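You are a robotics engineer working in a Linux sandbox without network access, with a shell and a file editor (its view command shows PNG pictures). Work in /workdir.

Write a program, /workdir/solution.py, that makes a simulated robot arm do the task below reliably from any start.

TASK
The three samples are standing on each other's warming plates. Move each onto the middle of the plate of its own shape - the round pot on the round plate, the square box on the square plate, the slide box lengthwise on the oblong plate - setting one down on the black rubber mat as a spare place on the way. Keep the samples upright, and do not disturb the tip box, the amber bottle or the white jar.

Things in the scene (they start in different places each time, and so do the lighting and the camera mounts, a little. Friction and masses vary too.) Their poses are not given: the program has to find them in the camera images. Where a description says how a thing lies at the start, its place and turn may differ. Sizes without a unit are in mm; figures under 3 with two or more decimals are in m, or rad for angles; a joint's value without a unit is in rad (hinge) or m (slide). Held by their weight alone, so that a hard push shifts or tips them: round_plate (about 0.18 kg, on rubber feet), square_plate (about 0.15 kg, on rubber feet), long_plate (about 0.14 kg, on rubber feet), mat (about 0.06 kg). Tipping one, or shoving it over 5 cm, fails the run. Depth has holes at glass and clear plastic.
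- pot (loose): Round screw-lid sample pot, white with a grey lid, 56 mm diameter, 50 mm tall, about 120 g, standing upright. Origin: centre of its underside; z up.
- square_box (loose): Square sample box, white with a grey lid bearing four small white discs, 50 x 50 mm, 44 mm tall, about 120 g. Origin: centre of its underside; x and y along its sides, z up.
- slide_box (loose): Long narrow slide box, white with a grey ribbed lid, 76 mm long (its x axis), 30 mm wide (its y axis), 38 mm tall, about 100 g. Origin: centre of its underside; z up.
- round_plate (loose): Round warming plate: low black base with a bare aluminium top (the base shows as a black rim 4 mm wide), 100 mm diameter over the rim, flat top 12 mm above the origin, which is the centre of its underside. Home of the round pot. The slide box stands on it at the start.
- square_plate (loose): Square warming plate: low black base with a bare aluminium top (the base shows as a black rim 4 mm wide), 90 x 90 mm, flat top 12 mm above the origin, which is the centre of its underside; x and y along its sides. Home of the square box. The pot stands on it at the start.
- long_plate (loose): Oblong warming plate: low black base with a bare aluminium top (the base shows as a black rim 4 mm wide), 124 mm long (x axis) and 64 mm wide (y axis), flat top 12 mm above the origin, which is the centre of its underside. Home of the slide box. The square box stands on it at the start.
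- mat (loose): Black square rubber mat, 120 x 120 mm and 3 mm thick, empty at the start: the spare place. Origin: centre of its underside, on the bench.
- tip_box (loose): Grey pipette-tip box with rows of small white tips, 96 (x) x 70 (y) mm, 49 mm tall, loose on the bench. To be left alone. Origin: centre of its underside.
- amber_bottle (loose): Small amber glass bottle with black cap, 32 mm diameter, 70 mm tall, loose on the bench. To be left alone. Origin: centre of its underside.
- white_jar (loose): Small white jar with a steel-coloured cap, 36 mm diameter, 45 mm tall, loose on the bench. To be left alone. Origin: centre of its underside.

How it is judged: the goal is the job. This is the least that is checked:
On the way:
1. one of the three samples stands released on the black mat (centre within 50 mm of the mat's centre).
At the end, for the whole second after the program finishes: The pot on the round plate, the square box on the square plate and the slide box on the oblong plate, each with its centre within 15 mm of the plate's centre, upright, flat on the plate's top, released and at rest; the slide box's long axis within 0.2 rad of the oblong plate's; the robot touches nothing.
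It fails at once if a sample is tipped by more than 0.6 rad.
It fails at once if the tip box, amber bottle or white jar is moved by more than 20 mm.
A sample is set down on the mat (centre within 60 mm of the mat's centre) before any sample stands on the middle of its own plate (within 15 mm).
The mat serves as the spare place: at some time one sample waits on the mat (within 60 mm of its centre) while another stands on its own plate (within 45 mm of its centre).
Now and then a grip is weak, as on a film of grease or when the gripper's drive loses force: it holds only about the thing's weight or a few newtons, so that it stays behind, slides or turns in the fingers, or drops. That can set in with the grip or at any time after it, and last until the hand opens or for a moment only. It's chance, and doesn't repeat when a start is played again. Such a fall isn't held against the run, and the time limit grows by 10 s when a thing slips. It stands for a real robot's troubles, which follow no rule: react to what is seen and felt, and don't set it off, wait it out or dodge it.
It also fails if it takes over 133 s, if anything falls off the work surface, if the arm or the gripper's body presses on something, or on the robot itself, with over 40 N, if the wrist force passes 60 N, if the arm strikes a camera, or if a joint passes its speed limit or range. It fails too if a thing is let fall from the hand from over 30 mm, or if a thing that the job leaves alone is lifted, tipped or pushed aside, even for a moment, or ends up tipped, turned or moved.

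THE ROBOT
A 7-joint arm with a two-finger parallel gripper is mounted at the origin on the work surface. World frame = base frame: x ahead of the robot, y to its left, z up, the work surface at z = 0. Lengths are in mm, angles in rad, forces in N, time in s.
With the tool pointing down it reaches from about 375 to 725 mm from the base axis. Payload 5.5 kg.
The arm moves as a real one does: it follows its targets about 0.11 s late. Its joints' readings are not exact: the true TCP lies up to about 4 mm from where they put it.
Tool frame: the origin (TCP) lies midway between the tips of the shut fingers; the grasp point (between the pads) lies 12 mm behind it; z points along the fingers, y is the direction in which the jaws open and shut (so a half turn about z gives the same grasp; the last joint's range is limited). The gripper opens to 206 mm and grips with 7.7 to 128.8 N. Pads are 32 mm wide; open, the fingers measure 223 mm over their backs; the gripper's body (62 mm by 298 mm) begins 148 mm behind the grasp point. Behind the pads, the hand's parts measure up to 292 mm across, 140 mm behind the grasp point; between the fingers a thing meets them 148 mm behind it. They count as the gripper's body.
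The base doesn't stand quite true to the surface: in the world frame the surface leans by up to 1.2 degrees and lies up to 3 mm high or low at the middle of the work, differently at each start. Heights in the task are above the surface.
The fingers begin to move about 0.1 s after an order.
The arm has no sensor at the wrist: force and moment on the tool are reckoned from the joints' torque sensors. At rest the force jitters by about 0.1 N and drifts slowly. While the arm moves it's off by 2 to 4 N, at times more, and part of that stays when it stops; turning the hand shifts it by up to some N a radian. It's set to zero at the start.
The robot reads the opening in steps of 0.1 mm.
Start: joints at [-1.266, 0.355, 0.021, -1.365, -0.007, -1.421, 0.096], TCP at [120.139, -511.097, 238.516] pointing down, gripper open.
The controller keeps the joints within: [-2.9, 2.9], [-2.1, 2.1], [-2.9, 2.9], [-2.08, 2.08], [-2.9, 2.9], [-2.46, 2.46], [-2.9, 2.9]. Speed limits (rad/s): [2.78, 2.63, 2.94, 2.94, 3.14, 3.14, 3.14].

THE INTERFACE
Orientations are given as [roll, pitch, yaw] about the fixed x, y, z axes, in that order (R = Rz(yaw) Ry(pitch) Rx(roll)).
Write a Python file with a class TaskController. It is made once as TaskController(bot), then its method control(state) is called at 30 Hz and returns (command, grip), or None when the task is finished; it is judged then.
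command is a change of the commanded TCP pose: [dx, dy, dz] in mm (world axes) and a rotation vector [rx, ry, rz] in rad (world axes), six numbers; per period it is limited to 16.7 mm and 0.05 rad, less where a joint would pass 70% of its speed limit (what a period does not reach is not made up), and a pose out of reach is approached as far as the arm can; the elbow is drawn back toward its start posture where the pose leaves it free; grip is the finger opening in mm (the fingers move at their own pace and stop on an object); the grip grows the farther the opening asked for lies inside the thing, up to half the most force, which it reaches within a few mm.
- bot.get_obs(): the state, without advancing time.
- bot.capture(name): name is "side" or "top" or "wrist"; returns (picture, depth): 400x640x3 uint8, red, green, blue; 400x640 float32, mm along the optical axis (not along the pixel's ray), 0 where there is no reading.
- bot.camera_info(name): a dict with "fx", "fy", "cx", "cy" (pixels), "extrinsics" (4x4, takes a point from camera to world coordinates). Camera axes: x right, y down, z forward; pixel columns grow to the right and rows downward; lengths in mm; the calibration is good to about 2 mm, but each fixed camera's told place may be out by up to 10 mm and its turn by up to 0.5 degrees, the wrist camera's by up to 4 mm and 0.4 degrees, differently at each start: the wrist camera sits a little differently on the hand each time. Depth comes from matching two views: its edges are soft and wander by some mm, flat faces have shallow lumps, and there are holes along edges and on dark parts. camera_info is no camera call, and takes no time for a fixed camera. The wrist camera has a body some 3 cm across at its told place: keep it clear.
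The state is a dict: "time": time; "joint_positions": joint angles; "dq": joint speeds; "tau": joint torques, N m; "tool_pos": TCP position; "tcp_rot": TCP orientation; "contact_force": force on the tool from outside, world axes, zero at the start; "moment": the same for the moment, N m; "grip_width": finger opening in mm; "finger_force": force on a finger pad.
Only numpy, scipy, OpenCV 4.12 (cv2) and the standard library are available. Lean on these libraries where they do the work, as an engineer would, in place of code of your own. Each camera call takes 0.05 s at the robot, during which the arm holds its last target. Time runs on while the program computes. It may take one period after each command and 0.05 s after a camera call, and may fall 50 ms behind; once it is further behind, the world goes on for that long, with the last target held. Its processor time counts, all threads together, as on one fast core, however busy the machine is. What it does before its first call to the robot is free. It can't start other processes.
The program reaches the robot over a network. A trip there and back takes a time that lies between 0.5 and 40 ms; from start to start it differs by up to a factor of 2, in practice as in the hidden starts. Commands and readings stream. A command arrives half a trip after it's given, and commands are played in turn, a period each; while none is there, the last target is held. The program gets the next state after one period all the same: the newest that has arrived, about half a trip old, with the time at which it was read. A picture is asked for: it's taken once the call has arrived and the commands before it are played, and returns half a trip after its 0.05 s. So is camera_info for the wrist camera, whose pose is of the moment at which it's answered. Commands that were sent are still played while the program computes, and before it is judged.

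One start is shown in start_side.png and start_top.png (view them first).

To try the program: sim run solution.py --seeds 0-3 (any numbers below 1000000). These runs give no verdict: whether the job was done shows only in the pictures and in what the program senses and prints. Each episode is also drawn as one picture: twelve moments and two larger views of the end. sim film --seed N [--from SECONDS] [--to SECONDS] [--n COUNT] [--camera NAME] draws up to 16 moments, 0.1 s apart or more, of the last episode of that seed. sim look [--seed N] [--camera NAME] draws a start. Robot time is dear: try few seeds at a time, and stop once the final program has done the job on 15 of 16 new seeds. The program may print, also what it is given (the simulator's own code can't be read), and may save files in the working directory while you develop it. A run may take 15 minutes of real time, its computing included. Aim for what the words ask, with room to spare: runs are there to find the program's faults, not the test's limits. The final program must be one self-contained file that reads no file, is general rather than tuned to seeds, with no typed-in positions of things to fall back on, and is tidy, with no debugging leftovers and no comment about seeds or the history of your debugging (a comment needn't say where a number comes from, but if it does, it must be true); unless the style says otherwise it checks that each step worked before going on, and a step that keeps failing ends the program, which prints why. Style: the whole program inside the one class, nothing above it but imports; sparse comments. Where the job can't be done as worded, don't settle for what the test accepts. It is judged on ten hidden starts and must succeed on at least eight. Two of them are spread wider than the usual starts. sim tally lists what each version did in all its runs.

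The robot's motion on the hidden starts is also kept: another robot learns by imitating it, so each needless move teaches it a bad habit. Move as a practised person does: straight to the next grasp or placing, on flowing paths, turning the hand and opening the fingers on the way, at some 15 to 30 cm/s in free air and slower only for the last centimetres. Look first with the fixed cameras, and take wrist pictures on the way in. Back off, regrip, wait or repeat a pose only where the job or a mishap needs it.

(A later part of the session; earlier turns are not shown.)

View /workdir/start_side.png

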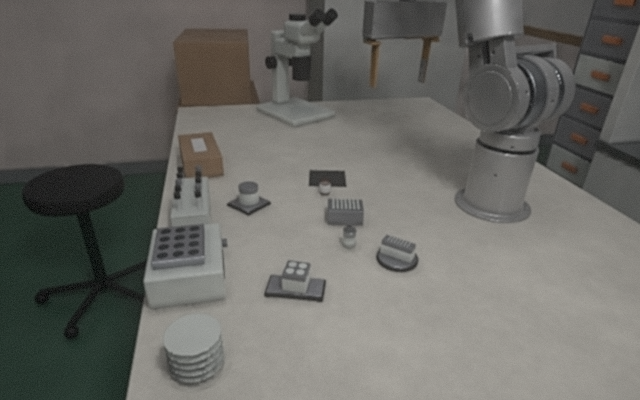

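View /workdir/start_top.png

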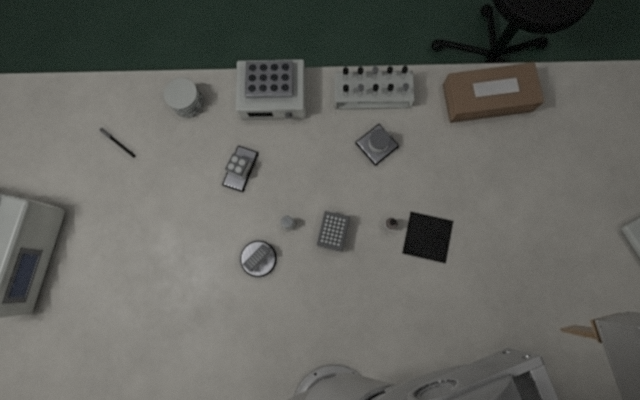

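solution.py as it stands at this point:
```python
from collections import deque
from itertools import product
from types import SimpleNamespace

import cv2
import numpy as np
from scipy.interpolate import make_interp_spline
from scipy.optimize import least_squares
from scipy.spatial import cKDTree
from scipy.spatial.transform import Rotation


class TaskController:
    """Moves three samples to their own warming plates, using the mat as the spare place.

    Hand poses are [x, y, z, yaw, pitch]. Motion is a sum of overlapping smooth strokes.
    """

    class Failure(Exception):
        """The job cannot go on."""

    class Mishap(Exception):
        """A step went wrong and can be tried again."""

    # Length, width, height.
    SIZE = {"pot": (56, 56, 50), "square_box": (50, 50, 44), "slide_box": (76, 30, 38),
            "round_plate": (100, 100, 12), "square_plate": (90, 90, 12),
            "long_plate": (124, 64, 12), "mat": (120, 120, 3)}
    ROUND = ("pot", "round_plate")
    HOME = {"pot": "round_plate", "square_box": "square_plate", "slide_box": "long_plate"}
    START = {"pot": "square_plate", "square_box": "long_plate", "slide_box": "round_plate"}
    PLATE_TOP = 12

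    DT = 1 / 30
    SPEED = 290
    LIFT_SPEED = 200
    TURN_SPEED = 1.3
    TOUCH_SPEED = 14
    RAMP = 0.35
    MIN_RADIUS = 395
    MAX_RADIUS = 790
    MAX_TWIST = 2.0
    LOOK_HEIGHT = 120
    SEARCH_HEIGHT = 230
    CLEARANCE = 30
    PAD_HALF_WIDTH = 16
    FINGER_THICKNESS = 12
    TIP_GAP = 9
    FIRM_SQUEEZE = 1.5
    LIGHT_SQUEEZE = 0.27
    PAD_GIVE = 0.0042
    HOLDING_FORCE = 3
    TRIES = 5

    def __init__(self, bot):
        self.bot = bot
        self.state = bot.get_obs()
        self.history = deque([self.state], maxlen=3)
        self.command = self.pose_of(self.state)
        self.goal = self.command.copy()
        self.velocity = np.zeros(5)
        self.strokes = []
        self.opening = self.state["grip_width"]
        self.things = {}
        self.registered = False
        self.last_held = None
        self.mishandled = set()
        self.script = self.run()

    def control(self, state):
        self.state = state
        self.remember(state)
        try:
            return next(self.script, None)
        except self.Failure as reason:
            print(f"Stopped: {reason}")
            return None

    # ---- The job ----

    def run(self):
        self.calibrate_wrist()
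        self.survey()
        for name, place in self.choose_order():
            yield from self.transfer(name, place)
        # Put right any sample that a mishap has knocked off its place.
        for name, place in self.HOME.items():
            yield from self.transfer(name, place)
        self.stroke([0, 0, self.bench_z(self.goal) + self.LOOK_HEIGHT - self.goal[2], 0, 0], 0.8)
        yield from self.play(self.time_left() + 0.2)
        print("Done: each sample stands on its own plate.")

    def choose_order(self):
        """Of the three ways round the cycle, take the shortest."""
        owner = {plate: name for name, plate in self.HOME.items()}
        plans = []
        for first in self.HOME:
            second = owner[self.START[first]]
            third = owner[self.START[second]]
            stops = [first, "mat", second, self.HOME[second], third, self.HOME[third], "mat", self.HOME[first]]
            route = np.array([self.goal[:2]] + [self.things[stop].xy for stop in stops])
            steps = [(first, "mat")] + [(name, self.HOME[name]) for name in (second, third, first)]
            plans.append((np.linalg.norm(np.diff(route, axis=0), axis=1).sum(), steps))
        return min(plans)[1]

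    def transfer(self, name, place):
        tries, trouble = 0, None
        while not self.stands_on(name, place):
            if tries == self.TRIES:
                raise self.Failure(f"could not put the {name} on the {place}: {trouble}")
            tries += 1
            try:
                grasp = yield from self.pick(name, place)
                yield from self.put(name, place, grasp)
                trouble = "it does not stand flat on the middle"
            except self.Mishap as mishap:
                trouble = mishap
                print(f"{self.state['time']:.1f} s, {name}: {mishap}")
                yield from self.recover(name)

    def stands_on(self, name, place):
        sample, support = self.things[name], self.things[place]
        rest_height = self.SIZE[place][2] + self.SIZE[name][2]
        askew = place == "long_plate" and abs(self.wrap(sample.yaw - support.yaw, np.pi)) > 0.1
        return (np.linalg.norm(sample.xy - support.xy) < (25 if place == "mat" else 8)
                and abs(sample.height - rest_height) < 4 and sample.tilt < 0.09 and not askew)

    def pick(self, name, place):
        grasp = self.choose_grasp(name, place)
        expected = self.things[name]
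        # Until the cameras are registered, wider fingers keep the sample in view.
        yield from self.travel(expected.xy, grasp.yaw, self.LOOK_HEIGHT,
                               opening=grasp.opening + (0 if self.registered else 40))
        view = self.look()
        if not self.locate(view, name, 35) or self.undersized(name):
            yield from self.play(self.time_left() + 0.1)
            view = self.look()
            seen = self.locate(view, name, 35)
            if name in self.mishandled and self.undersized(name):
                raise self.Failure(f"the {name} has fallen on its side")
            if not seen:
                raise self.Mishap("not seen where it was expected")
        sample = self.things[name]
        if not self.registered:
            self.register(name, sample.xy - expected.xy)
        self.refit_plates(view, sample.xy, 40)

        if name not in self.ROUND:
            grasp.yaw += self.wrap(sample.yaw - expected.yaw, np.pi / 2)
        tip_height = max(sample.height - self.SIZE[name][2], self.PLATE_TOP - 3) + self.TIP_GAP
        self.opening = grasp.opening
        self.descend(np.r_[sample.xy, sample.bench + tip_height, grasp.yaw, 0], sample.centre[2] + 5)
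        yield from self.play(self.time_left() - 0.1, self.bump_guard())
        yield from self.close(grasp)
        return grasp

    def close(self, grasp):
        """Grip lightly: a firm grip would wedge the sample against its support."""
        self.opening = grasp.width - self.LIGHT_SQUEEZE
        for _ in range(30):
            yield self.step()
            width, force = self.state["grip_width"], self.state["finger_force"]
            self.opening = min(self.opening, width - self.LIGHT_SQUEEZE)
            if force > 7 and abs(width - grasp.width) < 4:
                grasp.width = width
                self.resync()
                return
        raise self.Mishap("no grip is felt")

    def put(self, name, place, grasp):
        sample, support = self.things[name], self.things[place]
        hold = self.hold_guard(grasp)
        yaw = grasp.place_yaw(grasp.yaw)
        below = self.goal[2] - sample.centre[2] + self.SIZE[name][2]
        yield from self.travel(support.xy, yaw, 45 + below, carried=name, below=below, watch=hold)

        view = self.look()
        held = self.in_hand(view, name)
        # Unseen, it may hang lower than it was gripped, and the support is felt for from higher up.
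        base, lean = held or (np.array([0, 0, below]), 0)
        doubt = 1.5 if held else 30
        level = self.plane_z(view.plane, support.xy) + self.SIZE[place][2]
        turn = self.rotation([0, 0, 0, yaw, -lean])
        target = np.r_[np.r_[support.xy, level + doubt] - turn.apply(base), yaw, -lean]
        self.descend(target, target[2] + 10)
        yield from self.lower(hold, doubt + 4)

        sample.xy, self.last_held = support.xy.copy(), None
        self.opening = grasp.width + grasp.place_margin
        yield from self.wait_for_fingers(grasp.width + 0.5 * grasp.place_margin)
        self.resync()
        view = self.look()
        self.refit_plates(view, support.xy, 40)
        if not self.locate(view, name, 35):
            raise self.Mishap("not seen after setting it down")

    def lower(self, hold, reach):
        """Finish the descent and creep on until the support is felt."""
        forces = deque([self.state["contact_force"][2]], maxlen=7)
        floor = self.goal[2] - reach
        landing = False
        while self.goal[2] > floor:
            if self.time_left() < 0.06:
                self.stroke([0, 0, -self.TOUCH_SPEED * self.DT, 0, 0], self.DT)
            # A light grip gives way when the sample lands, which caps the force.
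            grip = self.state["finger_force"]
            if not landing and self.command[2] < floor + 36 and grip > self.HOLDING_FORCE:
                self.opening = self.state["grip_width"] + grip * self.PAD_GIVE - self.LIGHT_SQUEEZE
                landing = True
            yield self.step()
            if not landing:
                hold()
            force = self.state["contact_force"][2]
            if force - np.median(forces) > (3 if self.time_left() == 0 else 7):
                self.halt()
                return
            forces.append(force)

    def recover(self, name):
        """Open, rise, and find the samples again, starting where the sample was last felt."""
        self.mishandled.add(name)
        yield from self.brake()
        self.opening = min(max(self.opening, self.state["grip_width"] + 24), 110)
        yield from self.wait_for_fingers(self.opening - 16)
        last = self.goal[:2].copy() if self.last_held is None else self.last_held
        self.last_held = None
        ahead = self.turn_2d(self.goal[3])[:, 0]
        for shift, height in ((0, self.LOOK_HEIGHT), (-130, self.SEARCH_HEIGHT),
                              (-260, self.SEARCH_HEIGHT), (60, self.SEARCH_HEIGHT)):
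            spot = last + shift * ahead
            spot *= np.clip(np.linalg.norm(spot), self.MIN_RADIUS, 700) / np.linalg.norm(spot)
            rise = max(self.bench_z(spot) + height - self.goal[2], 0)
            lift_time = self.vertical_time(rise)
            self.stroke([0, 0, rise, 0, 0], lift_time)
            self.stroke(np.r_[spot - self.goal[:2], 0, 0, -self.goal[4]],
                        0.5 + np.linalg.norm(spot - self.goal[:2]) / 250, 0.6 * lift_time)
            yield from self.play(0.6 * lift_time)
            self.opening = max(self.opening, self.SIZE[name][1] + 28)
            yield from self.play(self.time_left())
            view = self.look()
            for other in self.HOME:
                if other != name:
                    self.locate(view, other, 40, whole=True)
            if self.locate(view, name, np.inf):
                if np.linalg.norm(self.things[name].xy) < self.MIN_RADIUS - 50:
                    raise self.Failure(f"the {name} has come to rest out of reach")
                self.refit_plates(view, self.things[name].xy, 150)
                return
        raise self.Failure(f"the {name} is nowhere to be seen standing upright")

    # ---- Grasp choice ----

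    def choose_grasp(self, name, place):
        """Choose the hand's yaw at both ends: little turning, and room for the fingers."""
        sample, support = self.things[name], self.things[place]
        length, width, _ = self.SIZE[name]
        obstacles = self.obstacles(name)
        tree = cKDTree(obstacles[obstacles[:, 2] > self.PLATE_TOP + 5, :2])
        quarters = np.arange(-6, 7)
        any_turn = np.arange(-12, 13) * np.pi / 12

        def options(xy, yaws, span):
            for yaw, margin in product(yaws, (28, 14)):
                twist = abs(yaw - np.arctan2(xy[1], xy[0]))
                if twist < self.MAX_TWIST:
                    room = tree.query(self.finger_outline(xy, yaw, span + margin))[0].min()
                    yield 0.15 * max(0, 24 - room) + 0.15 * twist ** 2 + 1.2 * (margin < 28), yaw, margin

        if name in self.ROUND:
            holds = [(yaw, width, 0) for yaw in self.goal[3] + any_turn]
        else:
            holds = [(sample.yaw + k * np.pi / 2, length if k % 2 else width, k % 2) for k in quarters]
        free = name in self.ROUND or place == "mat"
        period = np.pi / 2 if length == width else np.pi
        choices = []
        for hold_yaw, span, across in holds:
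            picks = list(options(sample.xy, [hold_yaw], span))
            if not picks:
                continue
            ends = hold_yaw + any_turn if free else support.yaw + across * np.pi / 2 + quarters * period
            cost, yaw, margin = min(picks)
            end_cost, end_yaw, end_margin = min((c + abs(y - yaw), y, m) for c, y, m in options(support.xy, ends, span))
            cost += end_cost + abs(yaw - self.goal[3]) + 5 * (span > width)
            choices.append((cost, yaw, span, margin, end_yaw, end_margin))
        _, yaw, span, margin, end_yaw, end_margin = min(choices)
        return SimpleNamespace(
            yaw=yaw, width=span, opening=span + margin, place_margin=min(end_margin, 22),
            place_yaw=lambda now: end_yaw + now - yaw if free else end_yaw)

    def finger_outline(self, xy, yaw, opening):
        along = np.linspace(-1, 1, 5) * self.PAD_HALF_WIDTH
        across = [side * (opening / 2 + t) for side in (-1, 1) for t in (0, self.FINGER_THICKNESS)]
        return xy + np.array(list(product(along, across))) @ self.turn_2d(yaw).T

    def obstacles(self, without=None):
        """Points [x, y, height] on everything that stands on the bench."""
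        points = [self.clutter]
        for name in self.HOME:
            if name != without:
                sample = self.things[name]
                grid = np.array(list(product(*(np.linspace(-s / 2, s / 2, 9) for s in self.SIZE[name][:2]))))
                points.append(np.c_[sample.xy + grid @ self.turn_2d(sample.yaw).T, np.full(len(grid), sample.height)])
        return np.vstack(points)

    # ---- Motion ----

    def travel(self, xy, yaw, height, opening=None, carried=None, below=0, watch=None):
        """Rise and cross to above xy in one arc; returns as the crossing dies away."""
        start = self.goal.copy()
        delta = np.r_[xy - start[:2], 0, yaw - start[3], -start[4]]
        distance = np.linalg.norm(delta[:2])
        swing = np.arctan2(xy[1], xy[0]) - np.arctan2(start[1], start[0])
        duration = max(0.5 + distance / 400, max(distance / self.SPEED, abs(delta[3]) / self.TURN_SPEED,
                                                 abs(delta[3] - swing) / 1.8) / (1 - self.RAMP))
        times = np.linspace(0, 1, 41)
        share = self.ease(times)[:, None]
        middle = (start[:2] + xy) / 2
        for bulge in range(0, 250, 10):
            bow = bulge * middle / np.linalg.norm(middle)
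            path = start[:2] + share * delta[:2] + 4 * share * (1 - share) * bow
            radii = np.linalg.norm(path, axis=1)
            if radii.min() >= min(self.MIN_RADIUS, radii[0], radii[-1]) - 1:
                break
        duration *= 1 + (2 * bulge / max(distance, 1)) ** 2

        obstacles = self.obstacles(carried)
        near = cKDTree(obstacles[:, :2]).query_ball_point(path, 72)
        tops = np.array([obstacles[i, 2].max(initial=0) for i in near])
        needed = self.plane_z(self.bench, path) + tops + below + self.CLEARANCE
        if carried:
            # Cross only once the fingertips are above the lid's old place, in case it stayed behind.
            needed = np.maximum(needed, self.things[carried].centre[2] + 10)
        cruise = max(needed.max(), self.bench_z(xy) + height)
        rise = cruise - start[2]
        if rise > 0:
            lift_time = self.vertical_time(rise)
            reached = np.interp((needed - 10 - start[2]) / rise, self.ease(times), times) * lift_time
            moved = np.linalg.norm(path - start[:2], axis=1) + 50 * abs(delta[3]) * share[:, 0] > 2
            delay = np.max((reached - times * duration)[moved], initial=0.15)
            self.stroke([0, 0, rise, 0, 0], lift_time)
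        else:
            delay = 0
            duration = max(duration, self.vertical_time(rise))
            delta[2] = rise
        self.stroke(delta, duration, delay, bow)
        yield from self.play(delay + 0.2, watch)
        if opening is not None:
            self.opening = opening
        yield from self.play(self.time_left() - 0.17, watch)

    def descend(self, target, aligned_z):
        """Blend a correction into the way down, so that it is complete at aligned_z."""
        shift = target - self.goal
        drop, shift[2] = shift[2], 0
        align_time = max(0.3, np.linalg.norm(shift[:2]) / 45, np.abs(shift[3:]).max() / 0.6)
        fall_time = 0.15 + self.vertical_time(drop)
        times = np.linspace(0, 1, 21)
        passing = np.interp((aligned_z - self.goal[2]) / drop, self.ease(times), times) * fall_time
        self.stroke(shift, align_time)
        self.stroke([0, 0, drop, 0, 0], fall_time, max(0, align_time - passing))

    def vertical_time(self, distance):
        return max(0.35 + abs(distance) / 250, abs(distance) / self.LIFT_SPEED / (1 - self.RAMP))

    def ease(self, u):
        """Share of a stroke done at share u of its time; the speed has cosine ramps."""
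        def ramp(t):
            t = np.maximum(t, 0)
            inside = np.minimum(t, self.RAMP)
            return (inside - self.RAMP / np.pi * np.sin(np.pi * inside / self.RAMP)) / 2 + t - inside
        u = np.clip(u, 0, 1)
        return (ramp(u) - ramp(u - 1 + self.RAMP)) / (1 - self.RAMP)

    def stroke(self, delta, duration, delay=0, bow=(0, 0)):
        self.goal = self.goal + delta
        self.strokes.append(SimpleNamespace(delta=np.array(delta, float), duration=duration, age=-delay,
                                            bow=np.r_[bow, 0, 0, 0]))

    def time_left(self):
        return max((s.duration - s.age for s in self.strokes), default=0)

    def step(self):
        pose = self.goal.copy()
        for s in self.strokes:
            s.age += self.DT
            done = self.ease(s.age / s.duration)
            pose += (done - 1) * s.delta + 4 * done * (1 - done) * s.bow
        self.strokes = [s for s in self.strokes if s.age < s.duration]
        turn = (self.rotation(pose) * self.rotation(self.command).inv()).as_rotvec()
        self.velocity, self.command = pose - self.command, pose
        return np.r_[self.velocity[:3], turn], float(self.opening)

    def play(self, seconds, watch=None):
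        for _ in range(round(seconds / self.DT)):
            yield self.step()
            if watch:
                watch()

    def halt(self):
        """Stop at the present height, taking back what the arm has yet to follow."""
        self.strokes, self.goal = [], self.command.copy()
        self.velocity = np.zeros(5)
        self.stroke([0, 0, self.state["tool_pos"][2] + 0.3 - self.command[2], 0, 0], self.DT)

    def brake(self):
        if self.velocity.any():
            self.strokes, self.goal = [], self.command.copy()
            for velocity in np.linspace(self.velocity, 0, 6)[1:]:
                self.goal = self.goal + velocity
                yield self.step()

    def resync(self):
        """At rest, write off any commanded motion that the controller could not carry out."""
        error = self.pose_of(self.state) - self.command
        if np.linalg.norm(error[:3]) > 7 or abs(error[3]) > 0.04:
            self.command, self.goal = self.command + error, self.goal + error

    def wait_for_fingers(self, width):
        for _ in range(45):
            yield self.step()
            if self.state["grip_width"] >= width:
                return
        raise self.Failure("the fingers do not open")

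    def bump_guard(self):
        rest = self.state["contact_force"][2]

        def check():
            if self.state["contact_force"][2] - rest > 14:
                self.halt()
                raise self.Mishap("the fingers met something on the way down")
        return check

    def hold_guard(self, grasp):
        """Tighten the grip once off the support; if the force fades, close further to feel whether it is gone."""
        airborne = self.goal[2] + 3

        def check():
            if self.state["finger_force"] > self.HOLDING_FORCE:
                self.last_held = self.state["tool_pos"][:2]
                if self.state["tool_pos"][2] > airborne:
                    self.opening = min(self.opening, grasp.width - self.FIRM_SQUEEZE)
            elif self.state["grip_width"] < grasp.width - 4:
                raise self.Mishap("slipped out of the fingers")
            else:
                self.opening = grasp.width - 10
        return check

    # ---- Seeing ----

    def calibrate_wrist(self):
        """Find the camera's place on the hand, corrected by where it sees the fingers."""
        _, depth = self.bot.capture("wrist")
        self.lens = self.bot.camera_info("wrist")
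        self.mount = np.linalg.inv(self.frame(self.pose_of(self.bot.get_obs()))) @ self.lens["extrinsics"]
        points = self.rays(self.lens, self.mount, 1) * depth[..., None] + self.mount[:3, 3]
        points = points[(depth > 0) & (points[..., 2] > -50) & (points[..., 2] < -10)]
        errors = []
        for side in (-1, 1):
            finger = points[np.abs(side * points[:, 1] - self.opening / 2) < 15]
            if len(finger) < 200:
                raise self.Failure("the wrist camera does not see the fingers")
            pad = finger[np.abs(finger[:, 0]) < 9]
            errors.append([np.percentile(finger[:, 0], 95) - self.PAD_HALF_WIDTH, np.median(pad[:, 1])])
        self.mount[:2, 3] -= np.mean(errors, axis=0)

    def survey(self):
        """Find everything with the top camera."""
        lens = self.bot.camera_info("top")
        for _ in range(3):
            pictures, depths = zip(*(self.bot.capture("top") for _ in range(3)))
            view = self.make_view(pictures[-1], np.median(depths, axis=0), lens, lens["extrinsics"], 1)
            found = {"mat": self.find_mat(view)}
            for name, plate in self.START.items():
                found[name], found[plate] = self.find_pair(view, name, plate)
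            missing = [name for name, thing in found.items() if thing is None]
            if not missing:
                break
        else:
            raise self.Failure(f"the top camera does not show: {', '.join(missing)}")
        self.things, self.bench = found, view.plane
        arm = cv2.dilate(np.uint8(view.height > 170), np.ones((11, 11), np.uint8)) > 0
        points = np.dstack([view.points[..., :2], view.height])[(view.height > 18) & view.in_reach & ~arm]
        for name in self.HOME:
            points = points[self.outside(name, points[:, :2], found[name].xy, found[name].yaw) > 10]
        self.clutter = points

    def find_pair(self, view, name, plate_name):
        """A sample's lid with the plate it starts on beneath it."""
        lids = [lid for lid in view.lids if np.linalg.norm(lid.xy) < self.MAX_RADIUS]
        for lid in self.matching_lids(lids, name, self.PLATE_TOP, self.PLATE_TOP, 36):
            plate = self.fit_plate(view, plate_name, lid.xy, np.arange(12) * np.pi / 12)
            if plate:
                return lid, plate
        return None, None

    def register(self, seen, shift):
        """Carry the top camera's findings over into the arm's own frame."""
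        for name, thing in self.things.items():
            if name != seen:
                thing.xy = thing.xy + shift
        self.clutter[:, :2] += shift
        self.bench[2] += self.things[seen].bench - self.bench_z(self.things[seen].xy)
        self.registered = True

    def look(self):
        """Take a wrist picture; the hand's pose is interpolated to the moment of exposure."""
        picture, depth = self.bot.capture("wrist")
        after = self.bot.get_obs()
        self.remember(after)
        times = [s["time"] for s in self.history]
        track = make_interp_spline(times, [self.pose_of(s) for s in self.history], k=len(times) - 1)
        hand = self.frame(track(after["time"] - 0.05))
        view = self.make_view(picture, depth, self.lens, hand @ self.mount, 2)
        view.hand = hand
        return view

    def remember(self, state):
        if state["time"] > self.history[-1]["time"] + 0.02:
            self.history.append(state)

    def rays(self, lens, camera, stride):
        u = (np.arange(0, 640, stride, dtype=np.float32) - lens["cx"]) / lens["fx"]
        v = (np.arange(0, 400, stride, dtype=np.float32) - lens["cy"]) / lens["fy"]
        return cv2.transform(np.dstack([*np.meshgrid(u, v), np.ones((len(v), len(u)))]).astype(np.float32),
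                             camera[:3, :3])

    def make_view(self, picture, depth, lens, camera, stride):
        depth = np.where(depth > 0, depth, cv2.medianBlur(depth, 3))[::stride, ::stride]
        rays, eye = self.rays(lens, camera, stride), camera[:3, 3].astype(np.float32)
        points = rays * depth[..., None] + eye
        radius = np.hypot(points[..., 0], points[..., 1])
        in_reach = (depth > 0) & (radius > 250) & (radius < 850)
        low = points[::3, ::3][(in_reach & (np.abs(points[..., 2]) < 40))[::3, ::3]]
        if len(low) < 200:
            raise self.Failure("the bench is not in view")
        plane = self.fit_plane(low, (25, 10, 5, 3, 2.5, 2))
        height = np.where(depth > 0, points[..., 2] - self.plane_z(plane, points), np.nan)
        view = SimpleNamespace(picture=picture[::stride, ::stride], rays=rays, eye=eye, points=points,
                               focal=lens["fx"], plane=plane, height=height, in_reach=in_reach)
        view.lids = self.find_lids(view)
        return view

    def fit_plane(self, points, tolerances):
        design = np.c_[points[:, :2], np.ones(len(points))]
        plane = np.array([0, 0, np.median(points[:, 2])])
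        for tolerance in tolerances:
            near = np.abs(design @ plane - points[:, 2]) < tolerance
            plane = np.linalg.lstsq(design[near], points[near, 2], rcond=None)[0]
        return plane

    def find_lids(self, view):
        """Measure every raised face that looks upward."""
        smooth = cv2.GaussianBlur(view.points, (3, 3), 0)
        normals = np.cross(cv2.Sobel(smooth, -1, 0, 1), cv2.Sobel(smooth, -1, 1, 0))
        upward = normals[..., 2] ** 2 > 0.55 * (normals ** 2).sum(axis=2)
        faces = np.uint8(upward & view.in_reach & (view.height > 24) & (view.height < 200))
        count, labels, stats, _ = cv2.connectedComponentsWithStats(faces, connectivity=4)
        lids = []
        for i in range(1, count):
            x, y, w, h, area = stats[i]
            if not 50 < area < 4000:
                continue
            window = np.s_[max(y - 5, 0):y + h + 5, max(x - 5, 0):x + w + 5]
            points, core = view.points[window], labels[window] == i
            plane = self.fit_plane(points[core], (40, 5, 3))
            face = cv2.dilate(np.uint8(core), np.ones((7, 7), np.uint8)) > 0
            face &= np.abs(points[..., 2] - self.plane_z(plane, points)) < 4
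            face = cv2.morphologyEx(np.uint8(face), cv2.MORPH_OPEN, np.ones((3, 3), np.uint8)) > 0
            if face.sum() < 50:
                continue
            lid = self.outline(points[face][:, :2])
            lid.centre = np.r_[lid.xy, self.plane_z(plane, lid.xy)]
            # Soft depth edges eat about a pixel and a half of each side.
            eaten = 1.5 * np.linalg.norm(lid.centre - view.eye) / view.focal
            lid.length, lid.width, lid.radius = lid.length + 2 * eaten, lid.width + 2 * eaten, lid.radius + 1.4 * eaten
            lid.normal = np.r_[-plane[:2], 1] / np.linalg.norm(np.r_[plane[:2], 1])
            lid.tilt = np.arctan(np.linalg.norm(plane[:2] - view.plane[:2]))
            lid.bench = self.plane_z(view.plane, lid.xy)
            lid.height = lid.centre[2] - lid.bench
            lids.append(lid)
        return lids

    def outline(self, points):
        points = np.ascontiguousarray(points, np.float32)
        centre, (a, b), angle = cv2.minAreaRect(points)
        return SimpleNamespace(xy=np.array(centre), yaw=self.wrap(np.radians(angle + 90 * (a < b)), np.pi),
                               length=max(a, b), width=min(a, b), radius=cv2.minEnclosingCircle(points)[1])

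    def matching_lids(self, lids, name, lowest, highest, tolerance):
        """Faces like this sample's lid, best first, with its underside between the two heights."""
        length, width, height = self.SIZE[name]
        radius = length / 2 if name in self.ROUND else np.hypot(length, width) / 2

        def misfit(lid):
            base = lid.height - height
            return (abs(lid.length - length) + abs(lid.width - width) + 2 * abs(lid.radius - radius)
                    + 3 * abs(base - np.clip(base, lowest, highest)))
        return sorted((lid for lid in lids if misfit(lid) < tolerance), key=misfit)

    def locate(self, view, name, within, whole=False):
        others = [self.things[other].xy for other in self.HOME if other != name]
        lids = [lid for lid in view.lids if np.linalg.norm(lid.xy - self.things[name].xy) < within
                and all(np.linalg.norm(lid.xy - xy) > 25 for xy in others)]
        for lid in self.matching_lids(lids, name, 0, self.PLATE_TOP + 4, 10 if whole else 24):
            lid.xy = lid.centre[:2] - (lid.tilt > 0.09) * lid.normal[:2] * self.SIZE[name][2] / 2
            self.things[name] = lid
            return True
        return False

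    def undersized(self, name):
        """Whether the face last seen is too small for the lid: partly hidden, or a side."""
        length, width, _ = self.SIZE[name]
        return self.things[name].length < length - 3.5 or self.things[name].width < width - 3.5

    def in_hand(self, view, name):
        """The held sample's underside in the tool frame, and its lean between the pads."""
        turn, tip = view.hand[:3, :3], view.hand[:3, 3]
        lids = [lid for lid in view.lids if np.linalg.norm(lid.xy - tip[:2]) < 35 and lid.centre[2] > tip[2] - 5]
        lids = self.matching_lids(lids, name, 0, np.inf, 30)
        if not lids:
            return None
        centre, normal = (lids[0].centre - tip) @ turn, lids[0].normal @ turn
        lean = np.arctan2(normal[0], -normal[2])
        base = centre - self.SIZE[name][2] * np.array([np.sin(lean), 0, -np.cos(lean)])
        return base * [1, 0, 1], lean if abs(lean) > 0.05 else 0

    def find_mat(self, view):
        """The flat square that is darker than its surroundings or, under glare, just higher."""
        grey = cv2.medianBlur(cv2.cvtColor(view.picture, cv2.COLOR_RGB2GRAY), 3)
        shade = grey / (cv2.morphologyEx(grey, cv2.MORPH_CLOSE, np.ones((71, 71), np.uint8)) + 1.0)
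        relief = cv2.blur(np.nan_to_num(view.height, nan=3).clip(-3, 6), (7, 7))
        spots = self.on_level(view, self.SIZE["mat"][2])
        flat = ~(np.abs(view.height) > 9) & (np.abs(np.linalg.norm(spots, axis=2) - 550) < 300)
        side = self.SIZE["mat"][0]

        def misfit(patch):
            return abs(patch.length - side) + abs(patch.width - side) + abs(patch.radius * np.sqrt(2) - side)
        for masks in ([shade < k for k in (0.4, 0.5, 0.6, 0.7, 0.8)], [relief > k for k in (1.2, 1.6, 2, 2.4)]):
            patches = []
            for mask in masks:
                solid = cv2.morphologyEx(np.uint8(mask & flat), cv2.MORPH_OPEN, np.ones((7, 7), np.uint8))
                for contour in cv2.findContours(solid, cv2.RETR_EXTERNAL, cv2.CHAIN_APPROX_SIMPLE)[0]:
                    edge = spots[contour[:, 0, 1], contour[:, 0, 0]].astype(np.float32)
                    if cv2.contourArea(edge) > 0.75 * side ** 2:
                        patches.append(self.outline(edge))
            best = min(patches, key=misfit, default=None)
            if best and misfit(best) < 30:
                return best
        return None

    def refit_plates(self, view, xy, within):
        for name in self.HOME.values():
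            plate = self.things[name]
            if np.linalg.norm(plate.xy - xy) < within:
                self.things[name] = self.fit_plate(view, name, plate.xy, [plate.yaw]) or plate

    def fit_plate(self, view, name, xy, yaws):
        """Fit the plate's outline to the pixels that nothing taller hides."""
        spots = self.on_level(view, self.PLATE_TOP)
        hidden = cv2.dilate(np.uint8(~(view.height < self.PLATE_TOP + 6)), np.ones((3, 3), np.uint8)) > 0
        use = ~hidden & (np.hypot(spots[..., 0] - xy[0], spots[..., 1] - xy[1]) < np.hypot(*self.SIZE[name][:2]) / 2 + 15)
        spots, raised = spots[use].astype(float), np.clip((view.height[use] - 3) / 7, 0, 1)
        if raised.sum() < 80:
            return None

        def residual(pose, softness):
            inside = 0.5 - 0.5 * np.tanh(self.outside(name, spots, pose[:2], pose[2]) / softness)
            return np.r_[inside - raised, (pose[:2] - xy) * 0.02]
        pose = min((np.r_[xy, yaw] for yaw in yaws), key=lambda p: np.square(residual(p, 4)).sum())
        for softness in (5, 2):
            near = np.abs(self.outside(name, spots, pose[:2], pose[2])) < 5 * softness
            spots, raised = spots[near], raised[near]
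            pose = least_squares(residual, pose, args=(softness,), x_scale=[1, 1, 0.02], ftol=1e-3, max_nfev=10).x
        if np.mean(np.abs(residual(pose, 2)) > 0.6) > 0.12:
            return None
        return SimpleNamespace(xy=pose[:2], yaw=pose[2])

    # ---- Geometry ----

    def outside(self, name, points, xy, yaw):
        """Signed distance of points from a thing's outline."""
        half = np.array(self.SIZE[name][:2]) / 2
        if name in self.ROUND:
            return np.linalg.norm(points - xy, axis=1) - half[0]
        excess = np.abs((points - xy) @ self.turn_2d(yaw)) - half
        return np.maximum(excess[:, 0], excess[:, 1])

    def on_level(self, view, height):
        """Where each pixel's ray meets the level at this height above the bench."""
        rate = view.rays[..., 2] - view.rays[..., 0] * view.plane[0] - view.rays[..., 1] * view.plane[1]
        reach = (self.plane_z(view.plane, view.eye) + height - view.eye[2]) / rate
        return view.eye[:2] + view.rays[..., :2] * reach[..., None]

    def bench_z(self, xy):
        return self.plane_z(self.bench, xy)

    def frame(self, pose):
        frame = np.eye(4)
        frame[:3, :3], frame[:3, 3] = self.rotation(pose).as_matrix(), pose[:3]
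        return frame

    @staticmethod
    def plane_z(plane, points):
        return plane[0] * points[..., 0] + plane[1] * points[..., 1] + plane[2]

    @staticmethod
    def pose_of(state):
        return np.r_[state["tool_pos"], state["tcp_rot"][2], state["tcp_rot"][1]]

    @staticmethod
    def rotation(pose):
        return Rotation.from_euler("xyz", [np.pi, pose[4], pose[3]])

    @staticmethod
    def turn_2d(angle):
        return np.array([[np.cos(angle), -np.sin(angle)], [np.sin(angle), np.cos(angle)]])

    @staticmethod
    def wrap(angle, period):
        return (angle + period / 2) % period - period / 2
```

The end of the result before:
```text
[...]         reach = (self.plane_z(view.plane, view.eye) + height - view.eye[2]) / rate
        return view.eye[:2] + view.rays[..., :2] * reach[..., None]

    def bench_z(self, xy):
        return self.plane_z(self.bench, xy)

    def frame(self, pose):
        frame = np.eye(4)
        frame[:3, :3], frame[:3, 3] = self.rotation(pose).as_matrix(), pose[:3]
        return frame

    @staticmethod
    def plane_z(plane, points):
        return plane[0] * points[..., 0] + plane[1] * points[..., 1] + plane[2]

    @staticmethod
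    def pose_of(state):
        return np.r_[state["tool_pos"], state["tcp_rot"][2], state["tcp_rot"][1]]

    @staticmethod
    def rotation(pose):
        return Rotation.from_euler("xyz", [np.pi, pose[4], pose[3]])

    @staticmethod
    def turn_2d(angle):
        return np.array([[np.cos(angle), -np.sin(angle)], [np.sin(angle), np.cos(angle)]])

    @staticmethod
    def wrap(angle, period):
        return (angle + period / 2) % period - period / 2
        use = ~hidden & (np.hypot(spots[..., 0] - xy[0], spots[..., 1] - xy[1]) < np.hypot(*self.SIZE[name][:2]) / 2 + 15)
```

```bash
cd /workdir; python3 - <<'E'
exec(open('ed.py').read())
rep("""        use = ~hidden & (np.hypot(spots[..., 0] - xy[0], spots[..., 1] - xy[1]) < np.hypot(*self.SIZE[name][:2]) / 2 + 15)
""","""        extent = np.hypot(*self.SIZE[name][:2]) / 2 + 15
        use = ~hidden & (np.hypot(spots[..., 0] - xy[0], spots[..., 1] - xy[1]) < extent)
""")
save()
E
sim run solution.py --seeds 1000-1007
```

```text
seed 1000: ran (26.27 s, 0.05 s of it while the program computed)
  peaks (forces smoothed over 0.04 s; joint_speed as a share of its limit): {'wrist_N': 28.02, 'joint_speed': 0.55}
  printed:
    Done: each sample stands on its own plate.
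seed 1001: ran (27.89 s, 0.07 s of it while the program computed)
  peaks (forces smoothed over 0.04 s; joint_speed as a share of its limit): {'wrist_N': 26.55, 'joint_speed': 0.4}
  printed:
    Done: each sample stands on its own plate.
seed 1002: ran (29.51 s, 0.05 s of it while the program computed)
  peaks (forces smoothed over 0.04 s; joint_speed as a share of its limit): {'wrist_N': 16.77, 'joint_speed': 0.3}
  printed:
    Done: each sample stands on its own plate.
seed 1003: ran (32.63 s, 0.07 s of it while the program computed)
  peaks (forces smoothed over 0.04 s; joint_speed as a share of its limit): {'wrist_N': 21.85, 'joint_speed': 0.54}
  printed:
    Done: each sample stands on its own plate.
seed 1004: ran (23.54 s, 0.07 s of it while the program computed)
  peaks (forces smoothed over 0.04 s; joint_speed as a share of its limit): {'wrist_N': 23.03, 'joint_speed': 0.35}
  printed:
    Done: each sample stands on its own plate.
seed 1005: ran (29.82 s, 0.06 s of it while the program computed)
  peaks (forces smoothed over 0.04 s; joint_speed as a share of its limit): {'wrist_N': 18.18, 'joint_speed': 0.4}
  printed:
    Done: each sample stands on its own plate.
seed 1006: ran (26.79 s, 0.05 s of it while the program computed)
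  peaks (forces smoothed over 0.04 s; joint_speed as a share of its limit): {'wrist_N': 22.13, 'joint_speed': 0.57}
  printed:
    Done: each sample stands on its own plate.
seed 1007: ran (28.21 s, 0.05 s of it while the program computed)
  peaks (forces smoothed over 0.04 s; joint_speed as a share of its limit): {'wrist_N': 25.88, 'joint_speed': 0.35}
  printed:
    Done: each sample stands on its own plate.
seed 1000 drawn, picture: /workdir/pics/film_81_1000.png
seed 1001 drawn, picture: /workdir/pics/film_81_1001.png
seed 1002 drawn, picture: /workdir/pics/film_81_1002.png
seed 1003 drawn, picture: /workdir/pics/film_81_1003.png
seed 1004 drawn, picture: /workdir/pics/film_81_1004.png
seed 1005 drawn, picture: /workdir/pics/film_81_1005.png
seed 1006 drawn, picture: /workdir/pics/film_81_1006.png
seed 1007 drawn, picture: /workdir/pics/film_81_1007.png
8 run
```

```bash
cd /workdir; sim run solution.py --seeds 1008-1015 | grep -v drawn; sim tally | tail -3; python3 - <<'E'
import cv2,glob,numpy as np
T=[]
for s in range(1000,1016):
    im=cv2.imread(sorted(glob.glob('pics/film_*_%d.png'%s))[-1])
    w=cv2.resize(im[675+100:675+340,180:420],(300,300)); t=cv2.resize(im[675+70:675+350,690:1130],None,fx=300/280,fy=300/280)
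    x=np.hstack([w,t]); cv2.putText(x,str(s),(5,20),0,.6,(0,255,255)); T.append(x)
for k in (0,1): cv2.imwrite('end%d.png'%k,np.vstack([np.hstack(T[i:i+2]) for i in range(8*k,8*k+8,2)]))
E
```

View /workdir/end0.png

View /workdir/end1.png

```text
seed 1008: ran (25.72 s, 0.06 s of it while the program computed)
  peaks (forces smoothed over 0.04 s; joint_speed as a share of its limit): {'wrist_N': 27.68, 'joint_speed': 0.22}
  printed:
    Done: each sample stands on its own plate.
seed 1009: ran (27.01 s, 0.1 s of it while the program computed)
  peaks (forces smoothed over 0.04 s; joint_speed as a share of its limit): {'wrist_N': 29.91, 'joint_speed': 0.35}
  printed:
    Done: each sample stands on its own plate.
seed 1010: ran (25.56 s, 0.1 s of it while the program computed)
  peaks (forces smoothed over 0.04 s; joint_speed as a share of its limit): {'wrist_N': 22.01, 'joint_speed': 0.34}
  printed:
    Done: each sample stands on its own plate.
seed 1011: ran (28.3 s, 0.1 s of it while the program computed)
  peaks (forces smoothed over 0.04 s; joint_speed as a share of its limit): {'wrist_N': 19.24, 'joint_speed': 0.33}
  printed:
    Done: each sample stands on its own plate.
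seed 1012: ran (30.08 s, 0.05 s of it while the program computed)
  peaks (forces smoothed over 0.04 s; joint_speed as a share of its limit): {'wrist_N': 20.95, 'joint_speed': 0.31}
  printed:
    Done: each sample stands on its own plate.
seed 1013: ran (33.42 s, 0.05 s of it while the program computed)
  peaks (forces smoothed over 0.04 s; joint_speed as a share of its limit): {'wrist_N': 23.95, 'joint_speed': 0.41}
  printed:
    Done: each sample stands on its own plate.
seed 1014: ran (24.06 s, 0.06 s of it while the program computed)
  peaks (forces smoothed over 0.04 s; joint_speed as a share of its limit): {'wrist_N': 19.41, 'joint_speed': 0.34}
  printed:
    Done: each sample stands on its own plate.
seed 1015: ran (29.58 s, 0.08 s of it while the program computed)
  peaks (forces smoothed over 0.04 s; joint_speed as a share of its limit): {'wrist_N': 17.65, 'joint_speed': 0.38}
  printed:
    Done: each sample stands on its own plate.
8 run
version 9, probe.py: 31 runs, on seeds 20,100-129; peak wrist force 0 N, highest fall 0 mm, largest shift of a thing to be left alone 0 mm
version 10, inj.py: 6 runs, on seeds 20,24-28; peak wrist force 30 N, highest fall 72 mm, largest shift of a thing to be left alone 1 mm
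version 11, solution.py as it stands: 16 runs, on seeds 1000-1015; peak wrist force 30 N, highest fall 0 mm, largest shift of a thing to be left alone 0 mm
```

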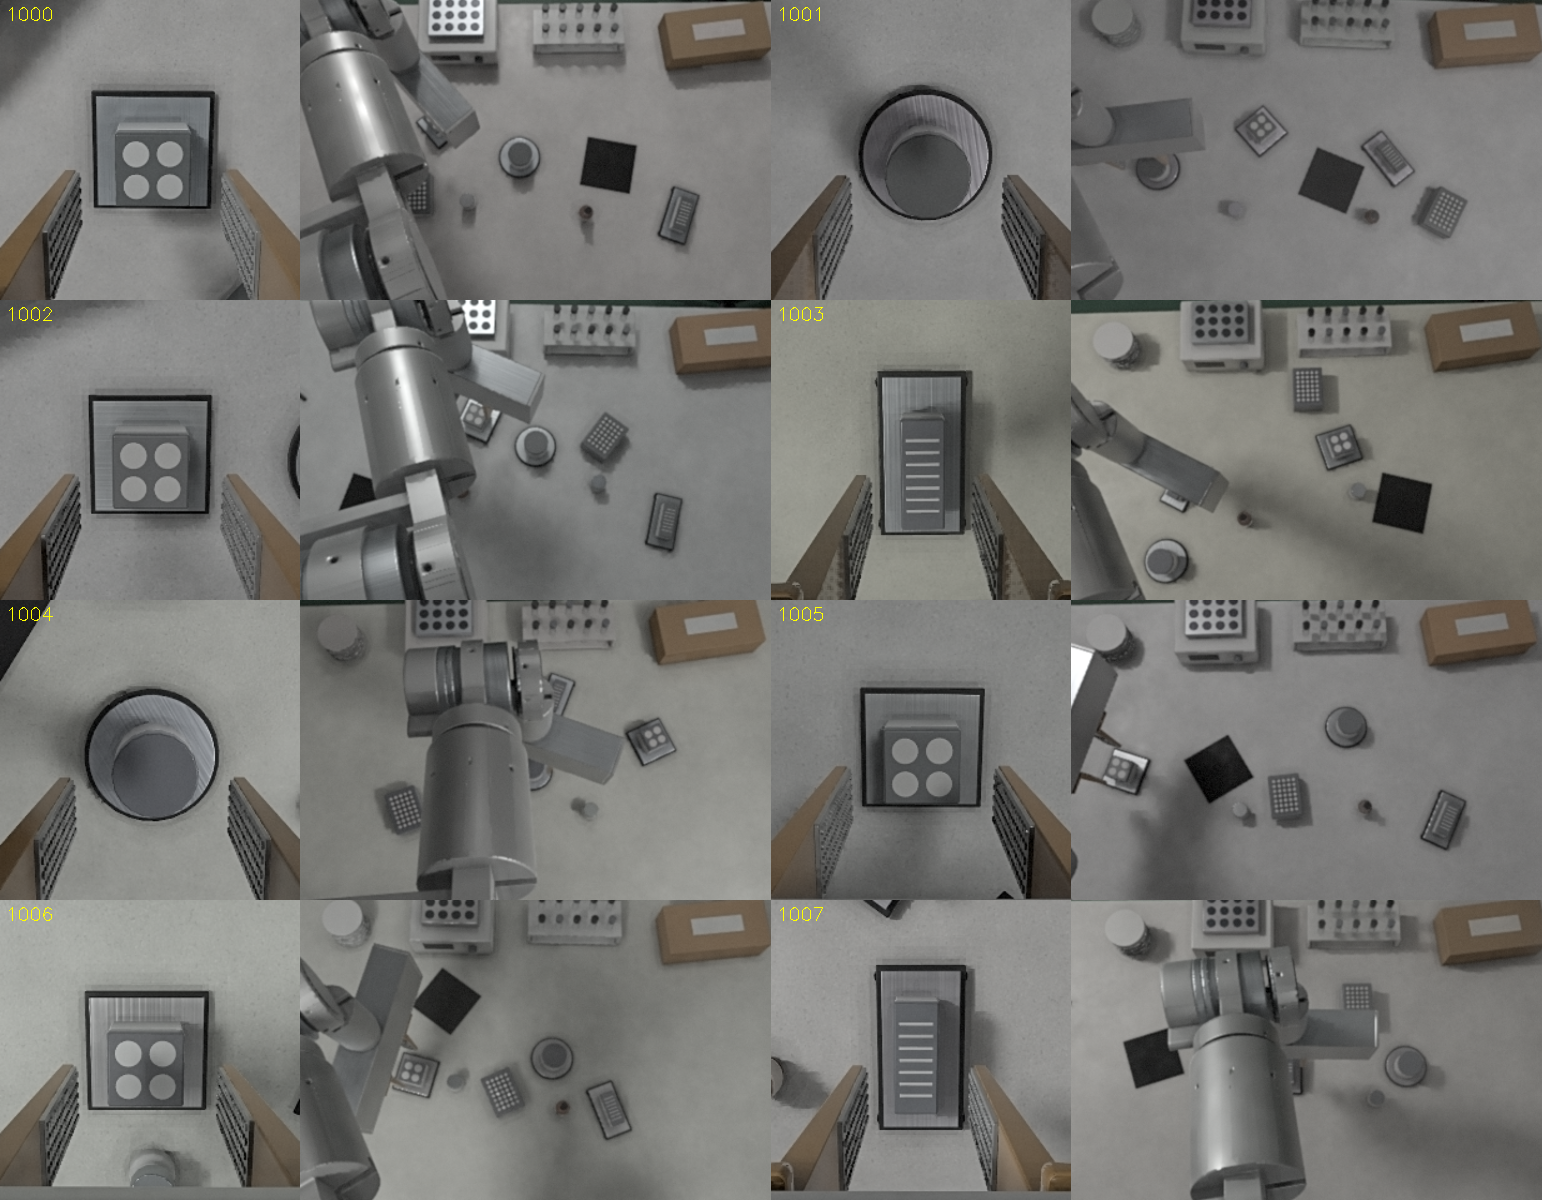

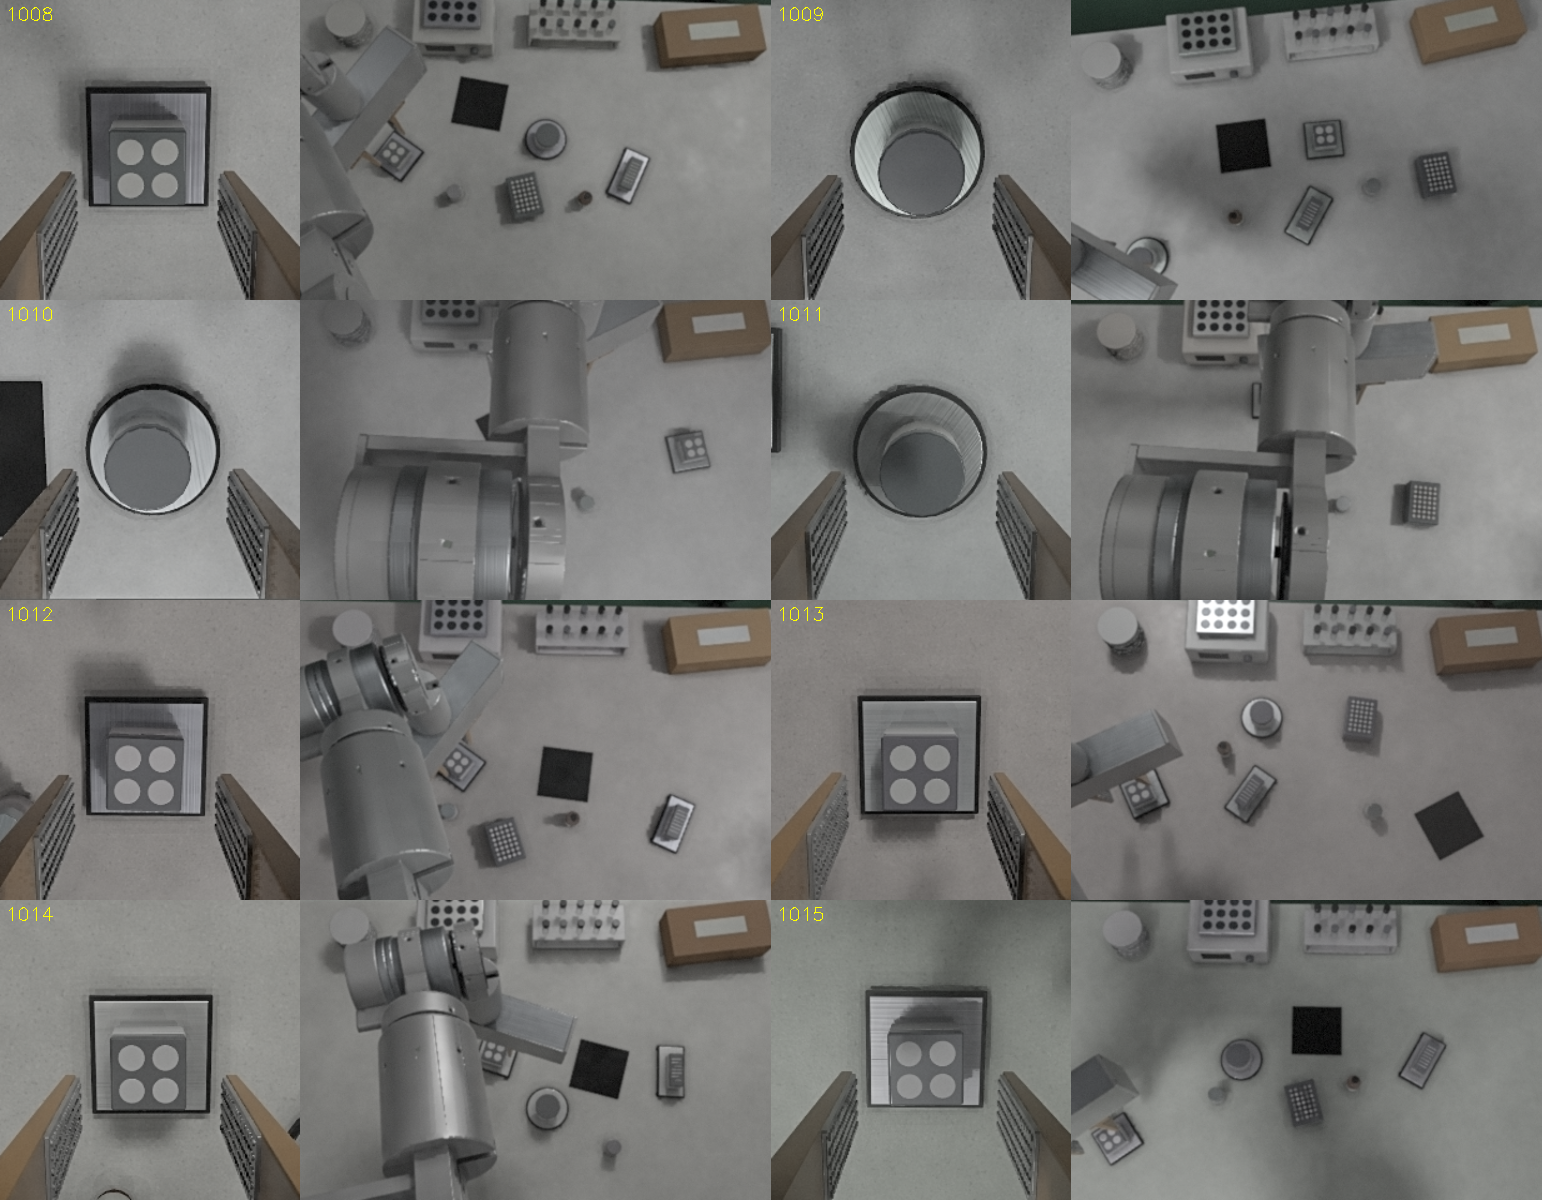

